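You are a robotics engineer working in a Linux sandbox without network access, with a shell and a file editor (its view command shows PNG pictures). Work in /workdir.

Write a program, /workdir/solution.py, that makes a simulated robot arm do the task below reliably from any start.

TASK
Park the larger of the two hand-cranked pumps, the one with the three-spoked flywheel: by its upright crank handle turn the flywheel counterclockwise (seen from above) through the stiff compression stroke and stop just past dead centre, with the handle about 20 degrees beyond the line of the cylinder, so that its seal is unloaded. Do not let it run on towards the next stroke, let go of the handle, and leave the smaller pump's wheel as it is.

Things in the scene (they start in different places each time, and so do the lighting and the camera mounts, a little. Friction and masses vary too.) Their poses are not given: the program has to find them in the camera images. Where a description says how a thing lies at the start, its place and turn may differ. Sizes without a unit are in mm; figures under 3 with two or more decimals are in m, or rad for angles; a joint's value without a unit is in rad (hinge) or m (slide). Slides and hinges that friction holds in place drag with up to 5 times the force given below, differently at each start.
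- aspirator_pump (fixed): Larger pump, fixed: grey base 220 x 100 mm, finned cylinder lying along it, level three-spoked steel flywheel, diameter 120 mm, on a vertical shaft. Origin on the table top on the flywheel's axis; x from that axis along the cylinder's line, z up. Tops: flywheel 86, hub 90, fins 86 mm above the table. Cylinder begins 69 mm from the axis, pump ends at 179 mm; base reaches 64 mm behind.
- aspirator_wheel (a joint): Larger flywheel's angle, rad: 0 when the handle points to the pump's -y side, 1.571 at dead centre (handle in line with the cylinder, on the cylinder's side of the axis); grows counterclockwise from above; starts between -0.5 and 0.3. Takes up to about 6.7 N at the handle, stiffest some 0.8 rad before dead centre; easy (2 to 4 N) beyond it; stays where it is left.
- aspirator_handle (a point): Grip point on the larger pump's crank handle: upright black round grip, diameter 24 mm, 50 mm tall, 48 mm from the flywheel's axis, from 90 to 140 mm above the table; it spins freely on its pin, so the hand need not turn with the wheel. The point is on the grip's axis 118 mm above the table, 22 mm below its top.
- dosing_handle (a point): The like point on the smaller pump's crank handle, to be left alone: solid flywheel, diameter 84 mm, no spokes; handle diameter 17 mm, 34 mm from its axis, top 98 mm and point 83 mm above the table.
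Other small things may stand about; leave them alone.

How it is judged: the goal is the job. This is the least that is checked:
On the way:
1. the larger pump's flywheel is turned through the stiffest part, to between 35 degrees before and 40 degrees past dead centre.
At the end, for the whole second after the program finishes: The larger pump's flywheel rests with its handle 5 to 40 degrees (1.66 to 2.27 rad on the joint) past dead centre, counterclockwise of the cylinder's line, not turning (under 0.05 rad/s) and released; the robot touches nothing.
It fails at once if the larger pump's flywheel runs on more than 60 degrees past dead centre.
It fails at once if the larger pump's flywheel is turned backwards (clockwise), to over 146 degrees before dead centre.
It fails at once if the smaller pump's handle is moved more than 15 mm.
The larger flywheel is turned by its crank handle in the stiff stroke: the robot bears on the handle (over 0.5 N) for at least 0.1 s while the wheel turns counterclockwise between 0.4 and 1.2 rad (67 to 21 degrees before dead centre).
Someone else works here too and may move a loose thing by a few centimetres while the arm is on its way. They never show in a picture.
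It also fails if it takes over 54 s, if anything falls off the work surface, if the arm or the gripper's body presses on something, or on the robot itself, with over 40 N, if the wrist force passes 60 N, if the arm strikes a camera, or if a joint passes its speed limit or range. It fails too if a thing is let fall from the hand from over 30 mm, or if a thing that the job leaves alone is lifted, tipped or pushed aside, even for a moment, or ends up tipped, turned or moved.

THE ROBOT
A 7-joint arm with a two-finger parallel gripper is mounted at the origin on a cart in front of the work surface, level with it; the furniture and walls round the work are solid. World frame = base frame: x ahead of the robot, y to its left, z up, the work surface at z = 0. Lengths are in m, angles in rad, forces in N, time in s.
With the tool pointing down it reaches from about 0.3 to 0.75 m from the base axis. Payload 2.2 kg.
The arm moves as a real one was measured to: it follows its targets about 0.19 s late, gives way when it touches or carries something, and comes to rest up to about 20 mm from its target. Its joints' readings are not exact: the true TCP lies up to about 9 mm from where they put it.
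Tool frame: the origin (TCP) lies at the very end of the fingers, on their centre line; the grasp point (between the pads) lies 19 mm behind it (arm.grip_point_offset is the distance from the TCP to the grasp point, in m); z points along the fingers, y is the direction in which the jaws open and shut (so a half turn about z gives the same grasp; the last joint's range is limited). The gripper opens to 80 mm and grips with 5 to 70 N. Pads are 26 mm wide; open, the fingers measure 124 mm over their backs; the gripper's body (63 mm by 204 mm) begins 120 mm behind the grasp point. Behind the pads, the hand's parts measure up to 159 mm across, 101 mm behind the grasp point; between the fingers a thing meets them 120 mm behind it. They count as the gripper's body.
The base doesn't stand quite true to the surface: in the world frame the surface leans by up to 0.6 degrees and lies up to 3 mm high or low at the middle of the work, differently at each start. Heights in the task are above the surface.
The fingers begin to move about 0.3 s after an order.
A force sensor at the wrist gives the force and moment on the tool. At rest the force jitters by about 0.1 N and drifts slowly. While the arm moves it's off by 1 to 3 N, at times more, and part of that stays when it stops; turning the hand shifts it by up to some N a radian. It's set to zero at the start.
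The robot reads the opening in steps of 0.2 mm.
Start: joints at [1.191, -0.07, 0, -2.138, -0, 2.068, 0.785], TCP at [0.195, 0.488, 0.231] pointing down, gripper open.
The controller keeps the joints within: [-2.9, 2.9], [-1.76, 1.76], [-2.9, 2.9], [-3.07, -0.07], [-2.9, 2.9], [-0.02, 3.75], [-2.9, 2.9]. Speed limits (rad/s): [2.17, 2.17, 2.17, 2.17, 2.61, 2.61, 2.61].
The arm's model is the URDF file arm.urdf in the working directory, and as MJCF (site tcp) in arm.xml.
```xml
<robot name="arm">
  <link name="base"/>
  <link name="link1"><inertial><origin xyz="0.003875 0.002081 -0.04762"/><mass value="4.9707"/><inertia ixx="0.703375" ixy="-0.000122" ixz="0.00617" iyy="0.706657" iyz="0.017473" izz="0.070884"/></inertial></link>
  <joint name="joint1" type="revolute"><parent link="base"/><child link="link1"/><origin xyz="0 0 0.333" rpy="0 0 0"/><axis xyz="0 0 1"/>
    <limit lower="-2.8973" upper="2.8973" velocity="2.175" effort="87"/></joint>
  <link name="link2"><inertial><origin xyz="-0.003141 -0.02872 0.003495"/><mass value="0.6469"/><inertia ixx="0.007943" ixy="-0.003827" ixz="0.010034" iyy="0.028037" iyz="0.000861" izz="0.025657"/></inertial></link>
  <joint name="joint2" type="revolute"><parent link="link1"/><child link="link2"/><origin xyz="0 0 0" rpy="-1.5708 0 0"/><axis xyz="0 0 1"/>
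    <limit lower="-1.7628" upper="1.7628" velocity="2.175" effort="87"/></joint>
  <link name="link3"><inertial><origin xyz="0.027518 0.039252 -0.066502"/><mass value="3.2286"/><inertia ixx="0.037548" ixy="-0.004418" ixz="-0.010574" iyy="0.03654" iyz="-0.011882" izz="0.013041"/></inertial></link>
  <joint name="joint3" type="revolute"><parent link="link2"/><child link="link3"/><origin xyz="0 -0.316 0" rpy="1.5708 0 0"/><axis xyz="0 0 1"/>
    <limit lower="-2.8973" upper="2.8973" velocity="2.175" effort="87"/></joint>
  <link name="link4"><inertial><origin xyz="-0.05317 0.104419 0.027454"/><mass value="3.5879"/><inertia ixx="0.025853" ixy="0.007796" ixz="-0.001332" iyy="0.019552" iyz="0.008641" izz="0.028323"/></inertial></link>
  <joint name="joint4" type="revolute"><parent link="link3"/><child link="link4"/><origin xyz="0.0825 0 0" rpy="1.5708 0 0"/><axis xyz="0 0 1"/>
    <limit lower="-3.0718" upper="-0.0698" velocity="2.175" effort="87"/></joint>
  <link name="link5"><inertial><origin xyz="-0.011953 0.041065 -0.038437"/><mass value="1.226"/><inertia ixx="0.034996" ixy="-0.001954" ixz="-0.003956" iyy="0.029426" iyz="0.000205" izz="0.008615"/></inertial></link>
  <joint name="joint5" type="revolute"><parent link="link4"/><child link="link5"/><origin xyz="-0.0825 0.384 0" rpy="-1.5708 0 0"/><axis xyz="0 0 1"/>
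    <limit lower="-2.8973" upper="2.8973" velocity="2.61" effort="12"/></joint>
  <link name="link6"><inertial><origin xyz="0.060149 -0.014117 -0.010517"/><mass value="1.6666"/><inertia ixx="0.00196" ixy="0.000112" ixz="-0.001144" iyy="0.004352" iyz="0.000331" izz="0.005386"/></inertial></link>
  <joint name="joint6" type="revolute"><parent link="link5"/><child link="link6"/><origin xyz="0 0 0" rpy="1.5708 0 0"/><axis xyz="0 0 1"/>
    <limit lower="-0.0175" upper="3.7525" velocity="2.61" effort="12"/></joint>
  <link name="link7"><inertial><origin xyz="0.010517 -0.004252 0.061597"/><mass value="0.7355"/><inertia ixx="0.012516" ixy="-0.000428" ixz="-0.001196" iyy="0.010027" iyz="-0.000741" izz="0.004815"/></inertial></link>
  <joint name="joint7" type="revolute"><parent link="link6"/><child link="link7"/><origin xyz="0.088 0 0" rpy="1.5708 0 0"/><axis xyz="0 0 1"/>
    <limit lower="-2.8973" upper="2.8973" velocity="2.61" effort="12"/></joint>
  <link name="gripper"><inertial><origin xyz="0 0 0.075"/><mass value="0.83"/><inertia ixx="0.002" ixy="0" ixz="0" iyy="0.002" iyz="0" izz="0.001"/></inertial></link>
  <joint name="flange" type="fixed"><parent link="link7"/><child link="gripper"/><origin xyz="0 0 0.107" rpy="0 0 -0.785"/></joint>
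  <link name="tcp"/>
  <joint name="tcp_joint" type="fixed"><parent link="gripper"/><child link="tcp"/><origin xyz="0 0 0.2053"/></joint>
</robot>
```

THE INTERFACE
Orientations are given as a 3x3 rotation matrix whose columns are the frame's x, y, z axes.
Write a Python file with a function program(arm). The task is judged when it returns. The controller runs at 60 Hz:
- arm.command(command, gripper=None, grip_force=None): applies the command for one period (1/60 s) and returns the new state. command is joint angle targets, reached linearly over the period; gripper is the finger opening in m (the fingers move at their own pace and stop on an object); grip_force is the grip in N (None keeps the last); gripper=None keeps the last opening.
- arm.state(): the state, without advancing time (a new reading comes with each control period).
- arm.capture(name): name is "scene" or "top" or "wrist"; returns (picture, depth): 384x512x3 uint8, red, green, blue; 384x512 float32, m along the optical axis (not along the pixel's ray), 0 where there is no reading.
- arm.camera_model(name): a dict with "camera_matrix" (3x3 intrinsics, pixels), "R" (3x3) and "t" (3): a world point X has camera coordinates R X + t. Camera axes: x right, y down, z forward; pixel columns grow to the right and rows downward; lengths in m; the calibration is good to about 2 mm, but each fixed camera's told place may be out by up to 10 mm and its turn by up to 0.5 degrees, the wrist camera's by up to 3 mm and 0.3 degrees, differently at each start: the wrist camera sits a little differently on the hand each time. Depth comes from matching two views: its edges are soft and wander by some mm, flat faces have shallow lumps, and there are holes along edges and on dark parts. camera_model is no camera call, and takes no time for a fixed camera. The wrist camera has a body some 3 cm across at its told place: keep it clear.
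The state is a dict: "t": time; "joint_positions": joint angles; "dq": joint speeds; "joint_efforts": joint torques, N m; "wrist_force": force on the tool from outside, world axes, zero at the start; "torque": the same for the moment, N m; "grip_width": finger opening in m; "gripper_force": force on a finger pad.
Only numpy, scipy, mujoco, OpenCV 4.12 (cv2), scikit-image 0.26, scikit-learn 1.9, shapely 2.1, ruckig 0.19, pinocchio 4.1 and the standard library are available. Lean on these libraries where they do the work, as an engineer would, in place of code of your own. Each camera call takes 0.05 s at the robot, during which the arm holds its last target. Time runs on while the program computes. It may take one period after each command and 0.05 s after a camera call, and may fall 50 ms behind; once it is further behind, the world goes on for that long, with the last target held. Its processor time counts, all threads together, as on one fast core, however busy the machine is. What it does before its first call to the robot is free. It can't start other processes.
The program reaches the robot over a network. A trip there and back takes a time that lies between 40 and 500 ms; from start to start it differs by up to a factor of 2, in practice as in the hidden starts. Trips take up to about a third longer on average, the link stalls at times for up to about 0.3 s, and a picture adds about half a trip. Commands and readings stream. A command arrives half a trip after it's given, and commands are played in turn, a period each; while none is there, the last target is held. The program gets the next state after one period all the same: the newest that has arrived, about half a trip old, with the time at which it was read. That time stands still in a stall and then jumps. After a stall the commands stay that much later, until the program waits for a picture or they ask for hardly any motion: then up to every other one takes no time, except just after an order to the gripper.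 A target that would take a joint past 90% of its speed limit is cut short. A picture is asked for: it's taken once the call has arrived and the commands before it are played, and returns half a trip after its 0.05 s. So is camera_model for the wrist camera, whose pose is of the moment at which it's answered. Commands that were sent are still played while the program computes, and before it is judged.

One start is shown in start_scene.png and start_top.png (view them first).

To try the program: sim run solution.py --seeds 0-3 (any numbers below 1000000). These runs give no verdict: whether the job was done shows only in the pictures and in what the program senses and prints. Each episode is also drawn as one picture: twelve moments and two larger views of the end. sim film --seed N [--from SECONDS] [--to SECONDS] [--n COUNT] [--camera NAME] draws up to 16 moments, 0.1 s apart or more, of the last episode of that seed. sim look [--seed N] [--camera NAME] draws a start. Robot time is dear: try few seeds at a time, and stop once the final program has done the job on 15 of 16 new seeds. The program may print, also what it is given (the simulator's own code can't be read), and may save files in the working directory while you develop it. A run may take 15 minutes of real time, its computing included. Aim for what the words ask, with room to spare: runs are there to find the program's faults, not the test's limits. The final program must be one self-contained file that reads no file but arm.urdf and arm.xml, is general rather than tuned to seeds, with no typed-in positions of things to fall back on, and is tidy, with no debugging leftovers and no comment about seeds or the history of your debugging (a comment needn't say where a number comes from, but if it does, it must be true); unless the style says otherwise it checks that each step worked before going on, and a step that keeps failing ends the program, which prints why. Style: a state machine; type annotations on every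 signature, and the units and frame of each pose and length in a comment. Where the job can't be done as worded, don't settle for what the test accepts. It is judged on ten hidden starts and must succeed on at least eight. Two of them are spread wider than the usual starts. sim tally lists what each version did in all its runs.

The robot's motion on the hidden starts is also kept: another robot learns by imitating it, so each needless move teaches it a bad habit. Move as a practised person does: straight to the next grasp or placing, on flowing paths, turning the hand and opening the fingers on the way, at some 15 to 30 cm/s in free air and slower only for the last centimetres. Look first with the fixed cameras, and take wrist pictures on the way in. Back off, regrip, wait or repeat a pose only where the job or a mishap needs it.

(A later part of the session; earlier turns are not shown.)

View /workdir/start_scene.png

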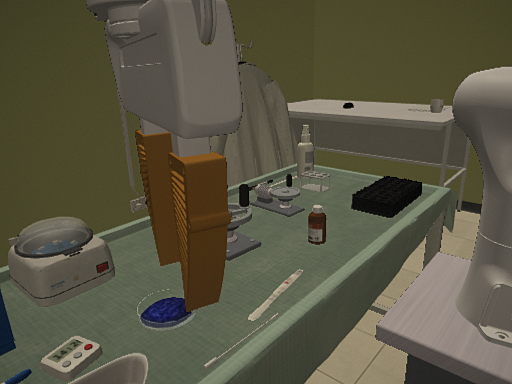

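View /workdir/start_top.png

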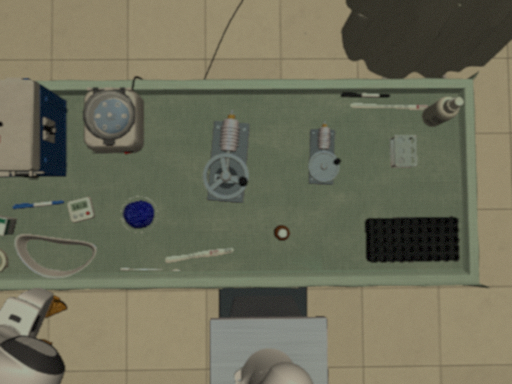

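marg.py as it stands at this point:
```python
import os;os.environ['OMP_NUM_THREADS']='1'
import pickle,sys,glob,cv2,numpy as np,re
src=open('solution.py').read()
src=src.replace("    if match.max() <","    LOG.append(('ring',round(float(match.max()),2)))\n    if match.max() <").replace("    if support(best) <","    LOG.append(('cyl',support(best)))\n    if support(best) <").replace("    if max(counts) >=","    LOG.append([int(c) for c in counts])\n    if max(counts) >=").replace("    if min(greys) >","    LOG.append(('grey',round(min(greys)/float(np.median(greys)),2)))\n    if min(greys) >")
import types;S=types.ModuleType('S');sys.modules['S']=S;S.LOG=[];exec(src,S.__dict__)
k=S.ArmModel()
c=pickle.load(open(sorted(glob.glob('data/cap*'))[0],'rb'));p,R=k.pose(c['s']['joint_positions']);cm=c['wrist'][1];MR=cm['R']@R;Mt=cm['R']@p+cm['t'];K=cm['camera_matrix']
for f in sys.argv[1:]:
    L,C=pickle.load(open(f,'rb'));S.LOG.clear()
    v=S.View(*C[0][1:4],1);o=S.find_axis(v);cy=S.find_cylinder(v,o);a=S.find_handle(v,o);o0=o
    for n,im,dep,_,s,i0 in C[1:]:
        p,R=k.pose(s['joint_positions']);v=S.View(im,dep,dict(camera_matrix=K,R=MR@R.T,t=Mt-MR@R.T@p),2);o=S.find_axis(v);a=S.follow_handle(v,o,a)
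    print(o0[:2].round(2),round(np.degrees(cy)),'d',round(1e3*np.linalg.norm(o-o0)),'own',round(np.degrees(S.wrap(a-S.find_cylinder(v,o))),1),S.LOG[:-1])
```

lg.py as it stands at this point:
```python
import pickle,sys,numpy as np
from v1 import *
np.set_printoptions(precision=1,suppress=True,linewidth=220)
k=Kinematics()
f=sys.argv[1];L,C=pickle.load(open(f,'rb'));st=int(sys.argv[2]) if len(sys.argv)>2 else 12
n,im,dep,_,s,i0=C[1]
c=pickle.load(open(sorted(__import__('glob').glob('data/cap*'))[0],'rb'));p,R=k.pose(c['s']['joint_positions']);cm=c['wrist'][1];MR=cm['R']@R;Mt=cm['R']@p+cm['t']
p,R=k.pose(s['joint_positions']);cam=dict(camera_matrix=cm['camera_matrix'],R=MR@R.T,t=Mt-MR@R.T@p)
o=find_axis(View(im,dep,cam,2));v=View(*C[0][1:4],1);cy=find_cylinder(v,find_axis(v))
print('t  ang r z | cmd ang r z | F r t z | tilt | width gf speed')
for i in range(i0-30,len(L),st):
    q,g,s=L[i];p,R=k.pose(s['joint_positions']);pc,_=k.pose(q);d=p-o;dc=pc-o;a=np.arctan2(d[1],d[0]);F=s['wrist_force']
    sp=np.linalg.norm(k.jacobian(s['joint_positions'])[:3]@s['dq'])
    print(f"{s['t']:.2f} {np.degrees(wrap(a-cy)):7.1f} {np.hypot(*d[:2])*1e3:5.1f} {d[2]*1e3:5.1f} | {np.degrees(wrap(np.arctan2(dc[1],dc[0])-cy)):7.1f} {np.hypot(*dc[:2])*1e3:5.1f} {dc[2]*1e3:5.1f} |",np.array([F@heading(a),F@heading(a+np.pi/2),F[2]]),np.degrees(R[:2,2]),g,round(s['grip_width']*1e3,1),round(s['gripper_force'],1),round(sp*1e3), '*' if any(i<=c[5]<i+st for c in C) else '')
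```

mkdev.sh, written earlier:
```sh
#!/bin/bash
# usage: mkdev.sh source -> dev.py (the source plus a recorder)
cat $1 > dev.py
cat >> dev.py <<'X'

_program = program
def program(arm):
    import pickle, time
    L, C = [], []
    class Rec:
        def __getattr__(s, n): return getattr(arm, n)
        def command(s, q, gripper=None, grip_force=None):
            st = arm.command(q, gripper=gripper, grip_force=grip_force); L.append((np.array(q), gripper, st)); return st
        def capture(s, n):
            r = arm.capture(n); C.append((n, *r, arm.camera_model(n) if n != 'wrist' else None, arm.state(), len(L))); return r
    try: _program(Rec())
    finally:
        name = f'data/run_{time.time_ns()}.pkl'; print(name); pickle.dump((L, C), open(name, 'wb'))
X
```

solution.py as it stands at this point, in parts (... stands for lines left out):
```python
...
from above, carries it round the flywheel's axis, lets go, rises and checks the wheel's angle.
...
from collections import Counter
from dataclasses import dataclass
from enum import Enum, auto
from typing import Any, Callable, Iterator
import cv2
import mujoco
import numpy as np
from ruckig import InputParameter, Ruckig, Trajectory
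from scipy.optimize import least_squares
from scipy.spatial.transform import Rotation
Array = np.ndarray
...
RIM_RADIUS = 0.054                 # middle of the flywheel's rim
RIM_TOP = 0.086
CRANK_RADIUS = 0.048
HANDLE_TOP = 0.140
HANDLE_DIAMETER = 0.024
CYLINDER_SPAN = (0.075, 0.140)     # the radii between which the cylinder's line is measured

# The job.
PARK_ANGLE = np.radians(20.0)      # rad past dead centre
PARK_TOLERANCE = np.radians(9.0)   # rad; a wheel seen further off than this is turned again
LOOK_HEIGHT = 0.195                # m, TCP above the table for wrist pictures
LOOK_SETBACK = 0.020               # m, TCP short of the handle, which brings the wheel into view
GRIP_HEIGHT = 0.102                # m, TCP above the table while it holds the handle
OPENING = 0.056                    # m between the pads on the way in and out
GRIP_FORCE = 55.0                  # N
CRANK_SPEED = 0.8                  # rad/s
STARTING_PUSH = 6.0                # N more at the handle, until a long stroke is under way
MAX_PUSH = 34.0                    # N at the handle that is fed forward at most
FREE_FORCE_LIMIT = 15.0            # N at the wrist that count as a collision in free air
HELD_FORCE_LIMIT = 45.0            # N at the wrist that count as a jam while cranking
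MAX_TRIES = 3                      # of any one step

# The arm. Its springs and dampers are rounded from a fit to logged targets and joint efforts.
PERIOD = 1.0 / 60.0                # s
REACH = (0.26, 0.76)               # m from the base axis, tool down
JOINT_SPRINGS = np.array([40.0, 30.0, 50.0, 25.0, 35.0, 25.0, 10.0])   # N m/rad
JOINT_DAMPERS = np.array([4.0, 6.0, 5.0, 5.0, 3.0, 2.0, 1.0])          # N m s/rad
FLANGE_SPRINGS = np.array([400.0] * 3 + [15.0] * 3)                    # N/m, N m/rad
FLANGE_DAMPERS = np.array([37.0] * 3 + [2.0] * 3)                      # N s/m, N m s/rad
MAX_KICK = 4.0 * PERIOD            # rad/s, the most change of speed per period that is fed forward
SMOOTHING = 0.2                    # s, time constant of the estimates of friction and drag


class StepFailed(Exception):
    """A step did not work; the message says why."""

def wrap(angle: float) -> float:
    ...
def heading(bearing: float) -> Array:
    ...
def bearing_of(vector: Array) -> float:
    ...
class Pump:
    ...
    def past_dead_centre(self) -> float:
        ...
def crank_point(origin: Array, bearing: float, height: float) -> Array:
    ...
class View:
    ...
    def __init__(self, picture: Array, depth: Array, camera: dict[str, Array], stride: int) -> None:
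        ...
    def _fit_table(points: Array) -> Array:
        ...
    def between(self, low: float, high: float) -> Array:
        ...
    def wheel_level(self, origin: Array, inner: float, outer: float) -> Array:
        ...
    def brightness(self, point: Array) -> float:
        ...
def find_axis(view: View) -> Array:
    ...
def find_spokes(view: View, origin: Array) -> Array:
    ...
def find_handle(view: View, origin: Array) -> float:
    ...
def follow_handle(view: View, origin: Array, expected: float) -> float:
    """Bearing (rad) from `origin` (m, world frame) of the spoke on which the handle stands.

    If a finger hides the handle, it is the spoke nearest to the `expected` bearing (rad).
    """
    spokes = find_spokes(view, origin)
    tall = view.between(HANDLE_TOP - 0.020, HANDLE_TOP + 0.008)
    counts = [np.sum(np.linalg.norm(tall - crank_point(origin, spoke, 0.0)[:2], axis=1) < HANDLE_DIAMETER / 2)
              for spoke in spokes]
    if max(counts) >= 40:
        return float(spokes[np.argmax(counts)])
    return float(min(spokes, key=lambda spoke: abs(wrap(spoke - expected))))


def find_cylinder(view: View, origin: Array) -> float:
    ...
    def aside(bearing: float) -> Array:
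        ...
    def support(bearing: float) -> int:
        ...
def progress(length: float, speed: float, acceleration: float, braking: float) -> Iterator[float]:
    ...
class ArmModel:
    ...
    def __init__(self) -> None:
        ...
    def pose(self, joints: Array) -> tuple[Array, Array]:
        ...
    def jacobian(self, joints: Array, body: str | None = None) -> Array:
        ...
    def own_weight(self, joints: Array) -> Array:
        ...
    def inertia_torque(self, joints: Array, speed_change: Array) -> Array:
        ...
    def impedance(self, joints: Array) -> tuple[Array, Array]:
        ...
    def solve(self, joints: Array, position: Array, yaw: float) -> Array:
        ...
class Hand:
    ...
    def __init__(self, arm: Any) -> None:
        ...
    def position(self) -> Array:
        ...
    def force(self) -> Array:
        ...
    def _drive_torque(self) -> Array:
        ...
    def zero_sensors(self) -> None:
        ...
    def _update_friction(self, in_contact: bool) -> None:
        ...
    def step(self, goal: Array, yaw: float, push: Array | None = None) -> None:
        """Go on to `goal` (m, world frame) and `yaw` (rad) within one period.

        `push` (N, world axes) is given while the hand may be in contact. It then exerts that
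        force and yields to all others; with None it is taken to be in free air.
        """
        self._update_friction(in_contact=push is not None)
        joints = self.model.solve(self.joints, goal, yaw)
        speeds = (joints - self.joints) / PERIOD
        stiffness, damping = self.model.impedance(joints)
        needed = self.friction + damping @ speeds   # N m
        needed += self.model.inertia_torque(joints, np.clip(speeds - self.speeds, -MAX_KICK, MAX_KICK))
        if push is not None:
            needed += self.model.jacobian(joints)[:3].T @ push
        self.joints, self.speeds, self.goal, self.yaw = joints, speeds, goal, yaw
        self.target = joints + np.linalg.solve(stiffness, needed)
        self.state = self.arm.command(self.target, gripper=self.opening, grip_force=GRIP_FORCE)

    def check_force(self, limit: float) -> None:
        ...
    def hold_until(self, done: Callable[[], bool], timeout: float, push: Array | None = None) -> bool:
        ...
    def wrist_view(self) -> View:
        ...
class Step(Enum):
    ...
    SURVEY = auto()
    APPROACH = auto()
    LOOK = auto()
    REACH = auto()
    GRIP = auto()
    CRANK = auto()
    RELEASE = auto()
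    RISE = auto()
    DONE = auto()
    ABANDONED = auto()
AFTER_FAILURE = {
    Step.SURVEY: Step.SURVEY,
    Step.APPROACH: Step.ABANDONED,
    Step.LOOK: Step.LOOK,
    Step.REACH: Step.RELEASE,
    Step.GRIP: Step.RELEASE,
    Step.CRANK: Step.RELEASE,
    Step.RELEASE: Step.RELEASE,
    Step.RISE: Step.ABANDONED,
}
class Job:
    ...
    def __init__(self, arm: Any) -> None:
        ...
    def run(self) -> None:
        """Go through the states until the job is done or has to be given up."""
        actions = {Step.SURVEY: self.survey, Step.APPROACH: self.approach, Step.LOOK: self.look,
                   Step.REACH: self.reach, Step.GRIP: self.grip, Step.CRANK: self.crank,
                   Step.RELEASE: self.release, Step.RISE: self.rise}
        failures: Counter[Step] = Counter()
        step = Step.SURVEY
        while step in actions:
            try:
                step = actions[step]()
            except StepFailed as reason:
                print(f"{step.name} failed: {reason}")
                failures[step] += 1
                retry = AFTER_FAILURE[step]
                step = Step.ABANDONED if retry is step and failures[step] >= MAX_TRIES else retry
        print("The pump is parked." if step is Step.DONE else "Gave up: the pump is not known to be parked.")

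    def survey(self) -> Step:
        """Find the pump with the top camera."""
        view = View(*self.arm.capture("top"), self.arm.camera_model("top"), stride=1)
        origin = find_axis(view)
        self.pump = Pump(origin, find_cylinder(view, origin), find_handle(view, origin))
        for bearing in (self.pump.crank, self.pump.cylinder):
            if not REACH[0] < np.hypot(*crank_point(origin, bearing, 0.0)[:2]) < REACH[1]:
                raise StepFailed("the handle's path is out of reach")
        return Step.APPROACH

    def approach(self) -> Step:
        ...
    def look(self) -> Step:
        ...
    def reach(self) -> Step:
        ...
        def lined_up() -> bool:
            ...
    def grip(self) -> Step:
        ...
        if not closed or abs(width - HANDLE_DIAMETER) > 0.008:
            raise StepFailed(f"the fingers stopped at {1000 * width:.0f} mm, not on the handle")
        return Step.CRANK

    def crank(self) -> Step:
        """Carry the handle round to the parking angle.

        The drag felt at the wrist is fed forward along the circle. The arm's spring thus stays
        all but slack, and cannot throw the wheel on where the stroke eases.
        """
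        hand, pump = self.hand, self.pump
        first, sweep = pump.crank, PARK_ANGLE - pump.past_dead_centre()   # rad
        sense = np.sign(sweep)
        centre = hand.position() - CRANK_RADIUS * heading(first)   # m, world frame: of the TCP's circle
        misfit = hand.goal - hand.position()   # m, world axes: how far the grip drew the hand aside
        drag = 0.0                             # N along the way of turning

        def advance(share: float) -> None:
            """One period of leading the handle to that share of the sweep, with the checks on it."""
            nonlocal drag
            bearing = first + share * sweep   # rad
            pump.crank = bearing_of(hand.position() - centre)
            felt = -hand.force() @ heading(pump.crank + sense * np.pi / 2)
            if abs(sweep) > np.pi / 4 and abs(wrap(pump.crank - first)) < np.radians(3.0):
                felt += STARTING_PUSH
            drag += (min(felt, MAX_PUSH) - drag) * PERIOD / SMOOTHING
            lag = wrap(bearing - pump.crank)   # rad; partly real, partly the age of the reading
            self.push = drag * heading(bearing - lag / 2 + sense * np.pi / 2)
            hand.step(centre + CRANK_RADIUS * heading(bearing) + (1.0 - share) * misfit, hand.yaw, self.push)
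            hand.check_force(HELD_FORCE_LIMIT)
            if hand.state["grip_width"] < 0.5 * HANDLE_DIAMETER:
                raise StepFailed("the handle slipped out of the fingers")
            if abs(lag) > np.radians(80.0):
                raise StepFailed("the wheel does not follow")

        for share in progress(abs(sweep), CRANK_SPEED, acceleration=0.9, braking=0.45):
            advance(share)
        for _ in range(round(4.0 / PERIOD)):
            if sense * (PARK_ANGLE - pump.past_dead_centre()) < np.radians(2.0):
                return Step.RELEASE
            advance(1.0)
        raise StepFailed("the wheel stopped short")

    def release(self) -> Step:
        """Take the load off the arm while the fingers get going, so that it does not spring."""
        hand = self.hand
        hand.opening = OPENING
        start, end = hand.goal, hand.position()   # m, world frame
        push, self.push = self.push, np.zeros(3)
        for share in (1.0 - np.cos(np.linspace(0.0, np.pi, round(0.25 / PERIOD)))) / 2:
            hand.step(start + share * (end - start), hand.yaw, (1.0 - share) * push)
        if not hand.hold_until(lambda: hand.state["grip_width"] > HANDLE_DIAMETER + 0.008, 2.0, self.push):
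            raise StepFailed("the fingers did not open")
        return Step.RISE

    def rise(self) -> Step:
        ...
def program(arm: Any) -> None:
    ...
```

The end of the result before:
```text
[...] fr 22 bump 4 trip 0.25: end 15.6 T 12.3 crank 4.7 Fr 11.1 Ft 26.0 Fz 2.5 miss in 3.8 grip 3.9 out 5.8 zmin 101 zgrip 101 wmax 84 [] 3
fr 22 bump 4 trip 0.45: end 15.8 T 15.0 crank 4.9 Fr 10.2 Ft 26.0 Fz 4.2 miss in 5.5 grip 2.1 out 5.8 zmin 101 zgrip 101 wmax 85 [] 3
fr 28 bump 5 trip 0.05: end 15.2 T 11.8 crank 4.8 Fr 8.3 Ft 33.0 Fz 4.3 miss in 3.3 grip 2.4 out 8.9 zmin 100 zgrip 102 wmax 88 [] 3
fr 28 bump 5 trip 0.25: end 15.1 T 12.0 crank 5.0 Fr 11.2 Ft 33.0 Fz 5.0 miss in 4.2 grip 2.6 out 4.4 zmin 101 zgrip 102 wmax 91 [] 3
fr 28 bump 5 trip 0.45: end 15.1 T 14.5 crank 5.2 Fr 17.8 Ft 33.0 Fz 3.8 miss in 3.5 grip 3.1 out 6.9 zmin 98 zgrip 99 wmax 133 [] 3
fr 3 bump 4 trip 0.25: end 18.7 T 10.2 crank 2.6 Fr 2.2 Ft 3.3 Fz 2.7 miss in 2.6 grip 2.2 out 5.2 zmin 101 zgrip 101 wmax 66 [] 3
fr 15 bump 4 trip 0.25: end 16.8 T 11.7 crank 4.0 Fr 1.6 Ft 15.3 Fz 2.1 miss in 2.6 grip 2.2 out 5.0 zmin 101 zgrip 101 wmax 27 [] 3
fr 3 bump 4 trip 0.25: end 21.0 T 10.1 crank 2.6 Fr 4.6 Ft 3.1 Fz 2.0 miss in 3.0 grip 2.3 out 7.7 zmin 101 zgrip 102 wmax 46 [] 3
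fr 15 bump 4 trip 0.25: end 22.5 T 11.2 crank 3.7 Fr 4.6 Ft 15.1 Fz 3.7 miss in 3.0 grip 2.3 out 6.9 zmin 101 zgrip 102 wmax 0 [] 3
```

```bash
cd /workdir; python - <<'E'
s=open('solution.py').read()
def rep(a,b,n=1):
    global s
    assert s.count(a)==n,(a,s.count(a))
    s=s.replace(a,b)
rep('''    counts = [np.sum(np.linalg.norm(tall - crank_point(origin, spoke, 0.0)[:2], axis=1) < HANDLE_DIAMETER / 2)
              for spoke in spokes]
''','''    places = [crank_point(origin, spoke, 0.0)[:2] for spoke in spokes]   # m, world frame
    counts = [np.sum(np.linalg.norm(tall - place, axis=1) < HANDLE_DIAMETER / 2) for place in places]
''')
rep('''        needed += self.model.inertia_torque(joints, np.clip(speeds - self.speeds, -MAX_KICK, MAX_KICK))
''','''        speed_change = np.clip(speeds - self.speeds, -MAX_SPEED_STEP, MAX_SPEED_STEP)
        needed += self.model.inertia_torque(joints, speed_change)
''')
rep("MAX_KICK = 4.0 * PERIOD            #","MAX_SPEED_STEP = 4.0 * PERIOD      #")
rep('''            hand.step(centre + CRANK_RADIUS * heading(bearing) + (1.0 - share) * misfit, hand.yaw, self.push)
''','''            goal = centre + CRANK_RADIUS * heading(bearing) + (1.0 - share) * misfit   # m, world frame
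            hand.step(goal, hand.yaw, self.push)
''')
rep('''        The drag felt at the wrist is fed forward along the circle. The arm's spring thus stays
        all but slack, and cannot throw the wheel on where the stroke eases.
''','''        The drag felt at the wrist is fed forward along the circle, so the push eases as the
        stroke does and the wheel is not thrown on.
''')
rep('''        print("The pump is parked." if step is Step.DONE else "Gave up: the pump is not known to be parked.")
''','''        print("The pump is parked." if step is Step.DONE else "Gave up without parking the pump.")
''')
rep('''        if not hand.hold_until(lambda: hand.state["grip_width"] > HANDLE_DIAMETER + 0.008, 2.0, self.push):
''','''        clear = HANDLE_DIAMETER + 0.006           # m between the pads
        if not hand.hold_until(lambda: hand.state["grip_width"] > clear, 2.0, self.push):
''')
rep("REACH = (0.26, 0.76)               #","WORK_RADII = (0.26, 0.76)          #")
rep("if not REACH[0] < np.hypot(*crank_point(origin, bearing, 0.0)[:2]) < REACH[1]:","if not WORK_RADII[0] < np.hypot(*crank_point(origin, bearing, 0.0)[:2]) < WORK_RADII[1]:")
rep("# The arm. Its springs and dampers are rounded from a fit to logged targets and joint efforts.","# The arm. The springs and dampers act between its targets and its joints.")
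open('solution.py','w').write(s)
E
./mkdev.sh solution.py; sim run dev.py --seeds 10-12 | tee out.txt; f=$(grep -o 'data/run.*pkl' out.txt); python marg.py $f; for x in $f; do python lg.py $x 15; done
```

```text
seed 10: ran (14.57 s)
  peaks (forces smoothed over 0.04 s; joint_speed as a share of its limit): {'wrist_N': 10.4, 'joint_speed': 0.27}
  printed:
    The handle is at -73.4 degrees from dead centre.
    The handle is at +27.0 degrees from dead centre.
    The pump is parked.
    data/run_1799218194017566149.pkl
seed 11: ran (14.08 s)
  peaks (forces smoothed over 0.04 s; joint_speed as a share of its limit): {'wrist_N': 13.07, 'joint_speed': 0.28}
  printed:
    The handle is at -88.7 degrees from dead centre.
    The handle is at +24.8 degrees from dead centre.
    The pump is parked.
    data/run_1799218192348449132.pkl
seed 12: ran (14.28 s)
  peaks (forces smoothed over 0.04 s; joint_speed as a share of its limit): {'wrist_N': 14.35, 'joint_speed': 0.31}
  printed:
    The handle is at -79.4 degrees from dead centre.
    The handle is at +26.3 degrees from dead centre.
    The pump is parked.
    data/run_1799218192615884617.pkl
seed 10 drawn, picture: /workdir/pics/film_22_10.png
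seed 11 drawn, picture: /workdir/pics/film_22_11.png
seed 12 drawn, picture: /workdir/pics/film_22_12.png
3 run
[0.49 0.21] -18 d 11 own 26.3 [('ring', 0.65), ('cyl', 304), ('grey', 0.35), ('ring', 0.75), [0, 0, 245], ('ring', 0.62), [203, 0, 0]]
[0.55 0.13] 0 d 20 own 24.3 [('ring', 0.6), ('cyl', 329), ('grey', 0.15), ('ring', 0.76), [0, 0, 215], ('ring', 0.6), [220, 0, 0]]
[ 0.58 -0.12] 4 d 20 own 26.6 [('ring', 0.56), ('cyl', 312), ('grey', 0.36), ('ring', 0.71), [0, 0, 254], ('ring', 0.63), [241, 0, 0]]
t  ang r z | cmd ang r z | F r t z | tilt | width gf speed
2.85  -175.3  86.0 198.0 |  -107.3  41.9 191.4 | [ 0.3 -0.5 -0.1] [0.4 0.3] 0.056 56.0 0.0 257 
3.10  -139.9  58.1 192.3 |  -100.9  39.6 191.0 | [ 0.5  0.9 -0.1] [0.5 0.3] 0.056 56.0 0.0 149 
3.99  -106.5  44.6 187.1 |   -95.6  38.7 189.1 | [-0.2 -0.1  0.1] [0.4 0.2] 0.056 56.0 0.0 3 *
4.23  -106.3  44.5 187.2 |   -79.2  39.2 176.0 | [-0.  -0.1 -0. ] [0.4 0.2] 0.056 56.0 0.0 1 
4.47  -105.0  44.6 186.6 |   -66.1  43.6 150.3 | [ 0.6 -0.1  0.4] [0.4 0.2] 0.056 56.0 0.0 20 
4.72   -94.6  45.5 177.3 |   -62.8  45.3 121.5 | [-0.1  0.4 -0.6] [-0.3 -0.1] 0.056 56.0 0.0 85 
4.80   -88.5  45.6 170.8 |   -62.1  45.9 105.9 | [0.1 0.3 0.9] [-0.4 -0.1] 0.056 56.0 0.0 109 
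5.23   -70.2  45.2 126.2 |   -65.3  47.7 103.9 | [ 0.3 -0.1 -1. ] [-0.6 -0.2] 0.0 56.0 0.0 51 
5.46   -67.1  44.7 120.8 |   -67.9  48.3 101.6 | [ 0.3  0.3 -0. ] [-0.3 -0.1] 0.0 56.0 0.0 41 
5.73   -66.5  46.0 105.5 |   -69.8  48.5 100.8 | [-0.3  0.3 -0.3] [-0.1 -0. ] 0.0 56.0 0.0 41 
5.98   -68.3  47.5 101.3 |   -70.6  48.5 101.7 | [-0.5  0.2  0.2] [-0.2 -0.1] 0.0 50.5 0.0 9 
6.23   -70.0  47.7  99.4 |   -71.7  48.7 103.1 | [ 0.3 -0.1  0.1] [-0.2 -0.1] 0.0 26.2 0.3 11 
6.47   -70.7  49.1  99.0 |   -58.2  50.8 110.0 | [ 0.4 -0.6  2.9] [-0.2 -0.2] 0.0 20.8 55.0 0 
6.72   -70.7  49.1  99.0 |   -48.7  52.5 113.0 | [ 0.5 -0.5  2.3] [-0.2 -0.2] 0.0 20.8 55.0 0 
6.94   -70.7  49.1  99.1 |   -41.6  54.6 113.5 | [ 0.2 -0.4  0.5] [-0.2 -0.2] 0.0 20.8 55.0 1 
7.22   -70.2  49.1  99.2 |   -26.2  61.5 115.6 | [ 0.3 -4.8 -0.3] [-0.2 -0.2] 0.0 20.8 55.0 1 
7.48   -70.1  49.0  99.3 |   -11.6  69.6 118.2 | [-0.2 -6.4 -0.1] [-0.1 -0.2] 0.0 20.8 55.0 0 
7.73   -69.7  49.0  99.4 |     0.9  78.2 117.6 | [-0.3 -7.4 -3.3] [-0.1 -0.1] 0.0 20.8 55.0 4 
7.97   -61.7  49.5  99.5 |     9.5  79.9 112.7 | [ 1.8 -8.9 -4.7] [ 0.2 -0. ] 0.0 20.8 55.0 51 
8.23   -43.3  50.8  99.7 |    17.5  74.0 109.4 | [-2.9 -9.2 -3.8] [0.8 0.2] 0.0 20.8 55.0 70 
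8.48   -22.8  52.1  99.8 |    28.4  68.8 108.7 | [-6.2 -8.  -0.5] [1.4 0.5] 0.0 20.8 55.1 76 
8.73    -8.5  52.6  99.8 |    34.6  62.8 108.1 | [-6.9 -6.4  1.6] [1.6 0.6] 0.0 20.8 55.1 23 
8.98    -0.8  52.5  99.8 |    39.0  59.2 106.5 | [-4.3 -6.1  0.8] [1.3 0.5] 0.0 20.8 55.1 37 
9.18     7.7  52.4  99.8 |    40.8  57.7 106.2 | [-2.  -5.5  0.1] [1.2 0.6] 0.0 20.8 55.1 36 
9.47    15.9  52.2  99.7 |    40.8  55.2 105.0 | [-1.2 -5.  -0.4] [0.7 0.5] 0.0 20.8 55.1 19 
9.72    21.1  52.0  99.7 |    39.7  53.1 104.5 | [-0.1 -4.3  0.2] [0.5 0.5] 0.0 20.8 55.1 16 
9.96    23.9  51.9  99.7 |    38.6  55.8 104.4 | [-0.3 -3.9  0.4] [0.3 0.5] 0.056 20.8 55.1 6 
10.23    24.2  51.8  99.6 |    28.2  52.3 104.2 | [ 0.5 -3.6  0.5] [0.3 0.4] 0.056 20.8 55.0 0 
10.47    24.1  51.8  99.6 |    28.0  52.4 104.2 | [ 0.7 -3.   0.2] [0.2 0.4] 0.056 20.8 55.0 1 
10.73    24.1  51.7  99.6 |    27.3  52.3 103.8 | [-0.6  0.3  2. ] [-0.1  0.2] 0.056 22.6 4.6 6 
10.98    24.3  51.8  99.7 |    26.9  51.7 111.2 | [0.1 0.1 0.2] [-0.1  0.2] 0.056 45.6 0.0 1 
11.23    24.1  51.8  99.7 |    27.1  51.7 143.3 | [ 0.2 -0.2  0.2] [-0.1  0.2] 0.056 56.0 0.0 2 
11.48    23.9  51.6  99.3 |    26.9  52.6 179.2 | [-0.  -0.1  0. ] [-0.2  0.2] 0.056 56.0 0.0 1 
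11.72    24.5  53.4 103.5 |    25.9  49.4 199.0 | [-0.4  0.2 -0.9] [-0.2  0.2] 0.056 56.0 0.0 55 
11.98    25.4  56.4 135.2 |    24.9  46.8 204.3 | [ 1.3 -0.1 -0.5] [-0.3  0.1] 0.056 56.0 0.0 166 
12.22    25.5  56.6 172.4 |    24.3  46.5 205.1 | [ 1.1 -1.4  0.9] [-0.3  0.1] 0.056 56.0 0.0 134 *
t  ang r z | cmd ang r z | F r t z | tilt | width gf speed
2.73   166.2 100.7 198.7 |  -137.2  44.3 196.7 | [-0.5  0.7 -0.9] [0.5 0.2] 0.056 56.0 0.0 277 
2.98  -161.7  58.0 194.6 |  -125.5  48.9 196.5 | [-0.3  0.1  0.4] [0.6 0.1] 0.056 56.0 0.0 185 
3.59  -126.9  53.2 191.6 |  -120.4  50.8 194.2 | [ 0.  -0.1  0.1] [0.7 0.1] 0.056 56.0 0.0 3 *
3.72  -126.8  53.1 191.7 |  -103.7  44.8 180.1 | [ 0.  -0.2 -0.1] [0.7 0.1] 0.056 56.0 0.0 1 
4.10  -123.3  53.4 189.6 |   -86.8  45.2 156.5 | [ 0.4  0.2 -0.1] [0.6 0.1] 0.056 56.0 0.0 14 
4.35  -118.1  50.7 185.0 |   -84.8  46.2 126.6 | [0.  0.4 0.3] [0.3 0. ] 0.056 56.0 0.0 65 
4.60  -103.7  48.1 165.2 |   -79.9  46.9 109.3 | [-0.6 -0.9  0.8] [-1.  -0.2] 0.056 56.0 0.0 121 
4.85   -94.0  48.0 134.3 |   -80.3  47.1 105.3 | [-0.1  0.3  0.1] [-1.3 -0.2] 0.0 56.0 0.0 120 
5.10   -85.1  47.3 111.3 |   -84.3  48.8 102.3 | [-0.2 -0.9  0.3] [-0.8 -0.1] 0.0 56.0 0.0 68 
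5.34   -81.5  47.2 103.6 |   -85.3  47.8 101.9 | [-0.3 -0.3  0.3] [-0.3 -0. ] 0.0 56.0 0.0 9 
5.60   -83.1  47.6 100.4 |   -86.6  48.0 104.2 | [ 0.2 -0.3  0.3] [-0.2 -0. ] 0.0 51.3 0.0 20 
5.85   -84.1  45.4  98.5 |   -88.2  49.4 104.7 | [-3.7  0.6  0.6] [-0.1  0.1] 0.0 27.1 2.4 63 
6.10   -83.8  43.1  98.5 |   -77.0  49.0 110.2 | [-2.1 -0.1  1.1] [-0.  0.] 0.0 20.8 54.9 1 
6.35   -83.8  43.1  98.5 |   -68.1  50.3 112.7 | [-2.3  0.2  0.2] [-0.  0.] 0.0 20.8 54.9 1 
6.57   -83.4  43.1  98.7 |   -57.0  52.5 114.1 | [-2.5 -2.6 -0.8] [0.1 0. ] 0.0 20.8 54.9 1 
6.85   -83.1  43.1  98.8 |   -40.4  58.1 115.9 | [-2.8 -4.6 -1.2] [0.1 0. ] 0.0 20.8 54.9 0 
7.10   -82.9  43.1  98.8 |   -24.7  66.0 117.4 | [-2.7 -6.9 -0.8] [0.1 0. ] 0.0 20.8 54.9 0 
7.35   -82.2  43.1  99.0 |    -9.2  77.8 116.1 | [ -2.1 -10.2  -3.7] [0.2 0.1] 0.0 20.8 54.9 8 
7.60   -70.9  44.0  99.2 |    -0.7  77.8 112.2 | [ -0.3 -12.   -3.5] [0.6 0.1] 0.0 20.8 54.9 59 
7.85   -48.2  47.1  99.4 |    12.8  75.4 111.5 | [ -5.1 -12.1  -0.2] [1.4 0.3] 0.0 20.8 55.0 83 
8.07   -32.2  49.3  99.5 |    25.3  74.5 110.1 | [ -6.4 -11.8   0.8] [1.3 0.4] 0.0 20.8 55.0 27 
8.35   -23.0  50.3  99.4 |    33.5  75.7 108.8 | [ -3.7 -12.6  -0.8] [0.6 0.4] 0.0 20.8 55.0 39 
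8.59   -10.3  51.8  99.4 |    42.1  73.9 106.2 | [ -3.4 -11.7  -0.6] [0.5 0.4] 0.0 20.8 55.0 50 
8.84     2.8  53.4  99.4 |    47.6  71.2 105.2 | [ -4.1 -10.5   0.6] [0.4 0.4] 0.0 20.8 55.0 46 
9.09    14.3  54.4  99.2 |    50.9  67.7 103.9 | [-3.7 -9.1  0.3] [0.3 0.5] 0.0 20.8 55.0 39 
9.35    22.3  54.9  99.1 |    52.0  65.3 103.0 | [-2.4 -8.  -0.3] [0.1 0.5] 0.0 20.8 55.0 20 
9.60    25.7  55.0  99.1 |    52.2  63.7 102.4 | [-1.6 -7.9  0.3] [0.  0.4] 0.0 20.8 55.0 7 
9.83    26.7  55.0  99.0 |    51.7  62.9 103.0 | [-1.3 -8.   1. ] [-0.   0.4] 0.0 20.8 55.0 2 
10.10    26.8  54.9  99.0 |    28.7  54.9 104.4 | [-0.7 -7.6  0.9] [-0.   0.3] 0.056 20.8 55.0 1 
10.35    26.8  54.9  99.0 |    30.3  56.3 104.8 | [-0.7 -7.5  1. ] [-0.   0.3] 0.056 20.8 55.0 1 
10.59    26.2  54.9  99.1 |    29.9  56.7 104.1 | [ 0.3  0.6 -0.1] [-0.1  0.2] 0.056 22.6 4.9 4 
10.84    28.1  55.3  99.2 |    29.7  56.0 112.6 | [-0.   0.  -0.1] [-0.1  0.2] 0.056 45.6 0.0 3 
11.09    28.3  55.4  99.2 |    29.3  56.0 145.5 | [-0.2 -0.1  0.1] [-0.1  0.2] 0.056 56.0 0.0 0 
11.35    28.1  56.0 100.5 |    28.9  55.8 182.0 | [-0.2  0.1 -0.1] [-0.1  0.2] 0.056 56.0 0.0 23 
11.58    27.4  59.3 116.7 |    29.4  51.9 200.1 | [-0.8  0.2 -1.3] [-0.2  0.2] 0.056 56.0 0.0 128 
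11.85    27.2  60.8 159.0 |    29.4  50.0 204.9 | [-0.9  0.3  0.7] [-0.2  0.3] 0.056 56.0 0.0 164 
12.09    27.9  58.3 189.0 |    28.7  49.9 205.3 | [0.1 0.1 1.5] [-0.2  0.3] 0.056 56.0 0.0 68 *
t  ang r z | cmd ang r z | F r t z | tilt | width gf speed
3.80   143.2  53.8 188.0 |  -105.0  37.4 188.8 | [0.7 0.9 0.3] [ 1.1 -0.2] 0.056 56.0 0.0 274 
4.05  -136.1  23.5 183.2 |  -109.1  38.9 188.1 | [-0.6 -1.2  0.7] [ 1.7 -0.5] 0.056 56.0 0.0 153 
4.83  -110.6  39.0 183.8 |  -107.9  39.6 187.8 | [-0.1 -0.4  0. ] [ 0.1 -0.1] 0.056 56.0 0.0 2 *
5.08  -110.5  39.0 183.8 |   -88.6  42.1 173.1 | [-0.  -0.2 -0.2] [ 0.1 -0.1] 0.056 56.0 0.0 1 
5.33  -105.6  39.8 180.7 |   -78.8  46.7 148.7 | [-0.1 -0.9  0.2] [-0. -0.] 0.056 56.0 0.0 49 
5.58   -93.9  42.7 163.7 |   -74.9  48.6 120.7 | [-0.2 -0.3  0.2] [-1.1  0.2] 0.056 56.0 0.0 104 
5.83   -86.9  45.9 135.0 |   -72.3  49.9 107.5 | [0.5 0.3 0.3] [-1.6  0.4] 0.056 56.0 0.0 109 
6.08   -76.8  50.3 113.4 |   -74.8  48.2 103.8 | [ 0.1 -0.3  0.2] [-0.7  0.2] 0.0 56.0 0.0 77 
6.33   -75.4  50.8 102.6 |   -76.9  47.9 103.2 | [ 0.2 -0.3 -0.4] [-0.2  0. ] 0.0 56.0 0.0 19 
6.58   -76.3  50.4  99.7 |   -78.0  47.6 104.7 | [ 0.1 -0.4  0. ] [-0.1  0. ] 0.0 41.9 0.0 8 
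6.83   -74.4  46.6  99.0 |   -76.3  46.1 108.7 | [-3.7  0.8  1.7] [-0.1  0.2] 0.0 20.6 54.9 2 
7.08   -74.3  46.5  99.0 |   -62.9  46.8 111.5 | [-2.   1.3 -0.5] [-0.1  0.2] 0.0 20.6 54.9 1 
7.32   -73.9  46.5  99.1 |   -50.3  48.6 112.9 | [-2.1 -2.4 -1.2] [0.  0.1] 0.0 20.6 54.9 1 
7.58   -73.7  46.5  99.2 |   -34.3  54.9 114.4 | [-1.4 -4.8 -0.8] [0.1 0.1] 0.0 20.6 54.9 0 
7.82   -73.3  46.3  99.2 |   -17.9  66.4 116.0 | [-0.3 -8.  -0.7] [0.1 0.1] 0.0 20.6 54.9 1 
8.08   -72.1  46.1  99.4 |    -5.2  81.7 114.4 | [  2.8 -13.1  -4.2] [0.1 0.1] 0.0 20.8 54.9 15 
8.32   -57.0  47.8  99.6 |     3.0  80.3 109.2 | [  0.8 -14.   -3.9] [ 0.6 -0. ] 0.0 20.6 54.9 84 
8.58   -30.6  50.9  99.7 |    17.3  74.4 106.7 | [ -6.3 -12.6   0.3] [ 1.3 -0.1] 0.0 20.6 54.9 65 
8.82   -20.8  51.6  99.5 |    27.2  71.7 105.4 | [ -3.9 -12.2   0.1] [ 1.  -0.1] 0.0 20.6 54.9 26 
9.07   -11.4  52.1  99.4 |    35.3  70.8 104.3 | [ -1.5 -11.4  -0.1] [0.6 0. ] 0.0 20.8 54.9 42 
9.32    -0.1  52.9  99.3 |    42.0  68.0 102.9 | [ -2.7 -11.    0.6] [0.3 0.1] 0.0 20.8 54.9 41 
9.57     8.5  53.2  99.0 |    47.9  64.1 104.7 | [-3.8 -9.6  2.8] [-0.2  0.2] 0.0 20.8 55.0 22 
9.83    12.8  53.3  99.0 |    53.1  61.5 106.1 | [-3.2 -9.2  2.1] [-0.5  0.1] 0.0 20.8 54.9 11 
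10.08    15.2  53.4  99.0 |    58.5  58.8 105.6 | [-2.9 -9.4  0.2] [-0.7  0.1] 0.0 20.8 54.9 8 
10.33    18.9  53.2  98.9 |    59.6  58.2 104.0 | [ 0.3 -9.4 -1.2] [-0.8  0.1] 0.0 20.8 54.9 21 
10.58    24.5  53.2  98.8 |    54.3  57.2 103.9 | [ 0.9 -8.8 -1.5] [-1.   0.2] 0.056 20.8 54.9 17 
10.81    26.7  53.2  98.8 |    29.0  50.0 106.3 | [ 0.8 -8.4 -1. ] [-1.   0.2] 0.056 20.8 54.9 1 
11.07    26.0  53.2  99.0 |    27.2  50.1 106.1 | [0.8 1.6 0.9] [-0.7  0.1] 0.056 22.6 4.9 7 
11.33    24.8  52.3  99.2 |    26.3  50.6 112.7 | [-0.4  0.4 -0. ] [-0.5  0. ] 0.056 46.3 0.0 5 
11.58    23.6  52.8  99.0 |    25.9  50.9 144.0 | [-0.1  0.5  0.4] [-0.2 -0.1] 0.056 56.0 0.0 7 
11.83    21.2  55.9 110.4 |    25.7  50.8 180.3 | [-0.9 -0.  -0.5] [ 0.8 -0.2] 0.056 56.0 0.0 104 
12.06    20.8  56.6 139.9 |    26.8  49.4 199.7 | [-0.4 -0.4  0.7] [ 1.8 -0.4] 0.056 56.0 0.0 159 
12.32    23.8  52.5 180.7 |    27.6  48.7 204.2 | [ 0.1 -0.1  0.7] [ 0.8 -0.2] 0.056 56.0 0.0 119 *
```

```bash
cd /workdir; python - <<'E'
s=open('solution.py').read()
def rep(a,b,n=1):
    global s
    assert s.count(a)==n,(a,s.count(a))
    s=s.replace(a,b)
rep('''        first, sweep = pump.crank, PARK_ANGLE - pump.past_dead_centre()   # rad
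        sense = np.sign(sweep)
''','''        long_stroke = PARK_ANGLE - pump.past_dead_centre() > np.pi / 4
        aim = PARK_ANGLE - RUN_ON if long_stroke else PARK_ANGLE   # rad past dead centre
        first, sweep = pump.crank, aim - pump.past_dead_centre()   # rad
        sense = np.sign(sweep)
''')
rep("if abs(sweep) > np.pi / 4 and","if long_stroke and")
rep("if sense * (PARK_ANGLE - pump.past_dead_centre())","if sense * (aim - pump.past_dead_centre())")
rep("LOOK_HEIGHT = 0.195 ","RUN_ON = np.radians(4.5)           # rad that the wheel gains on its path as a long stroke eases\nLOOK_HEIGHT = 0.195 ")
open('solution.py','w').write(s)
E
sim run solution.py --seeds 100-107 | grep -v drawn
```

```text
seed 100: ran (13.95 s)
  peaks (forces smoothed over 0.04 s; joint_speed as a share of its limit): {'wrist_N': 23.13, 'joint_speed': 0.28}
  printed:
    The handle is at -108.8 degrees from dead centre.
    The handle is at +17.2 degrees from dead centre.
    The pump is parked.
seed 101: ran (15.27 s)
  peaks (forces smoothed over 0.04 s; joint_speed as a share of its limit): {'wrist_N': 20.08, 'joint_speed': 0.34}
  printed:
    The handle is at -107.0 degrees from dead centre.
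    The handle is at +20.4 degrees from dead centre.
    The pump is parked.
seed 102: ran (13.57 s)
  peaks (forces smoothed over 0.04 s; joint_speed as a share of its limit): {'wrist_N': 17.14, 'joint_speed': 0.27}
  printed:
    The handle is at -105.8 degrees from dead centre.
    The handle is at +18.0 degrees from dead centre.
    The pump is parked.
seed 103: ran (15.14 s)
  peaks (forces smoothed over 0.04 s; joint_speed as a share of its limit): {'wrist_N': 17.34, 'joint_speed': 0.35}
  printed:
    The handle is at -98.5 degrees from dead centre.
    The handle is at +23.1 degrees from dead centre.
    The pump is parked.
seed 104: ran (13.2 s)
  peaks (forces smoothed over 0.04 s; joint_speed as a share of its limit): {'wrist_N': 18.02, 'joint_speed': 0.28}
  printed:
    The handle is at -80.2 degrees from dead centre.
    The handle is at +19.3 degrees from dead centre.
    The pump is parked.
seed 105: ran (13.33 s)
  peaks (forces smoothed over 0.04 s; joint_speed as a share of its limit): {'wrist_N': 9.71, 'joint_speed': 0.25}
  printed:
    The handle is at -102.5 degrees from dead centre.
    The handle is at +18.7 degrees from dead centre.
    The pump is parked.
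seed 106: ran (14.73 s)
  peaks (forces smoothed over 0.04 s; joint_speed as a share of its limit): {'wrist_N': 11.77, 'joint_speed': 0.36}
  printed:
    The handle is at -115.2 degrees from dead centre.
    The handle is at +17.4 degrees from dead centre.
    The pump is parked.
seed 107: ran (13.72 s, 0.07 s of it while the program computed)
  peaks (forces smoothed over 0.04 s; joint_speed as a share of its limit): {'wrist_N': 16.34, 'joint_speed': 0.29}
  printed:
    The handle is at -78.5 degrees from dead centre.
    The handle is at +18.0 degrees from dead centre.
    The pump is parked.
8 run
```

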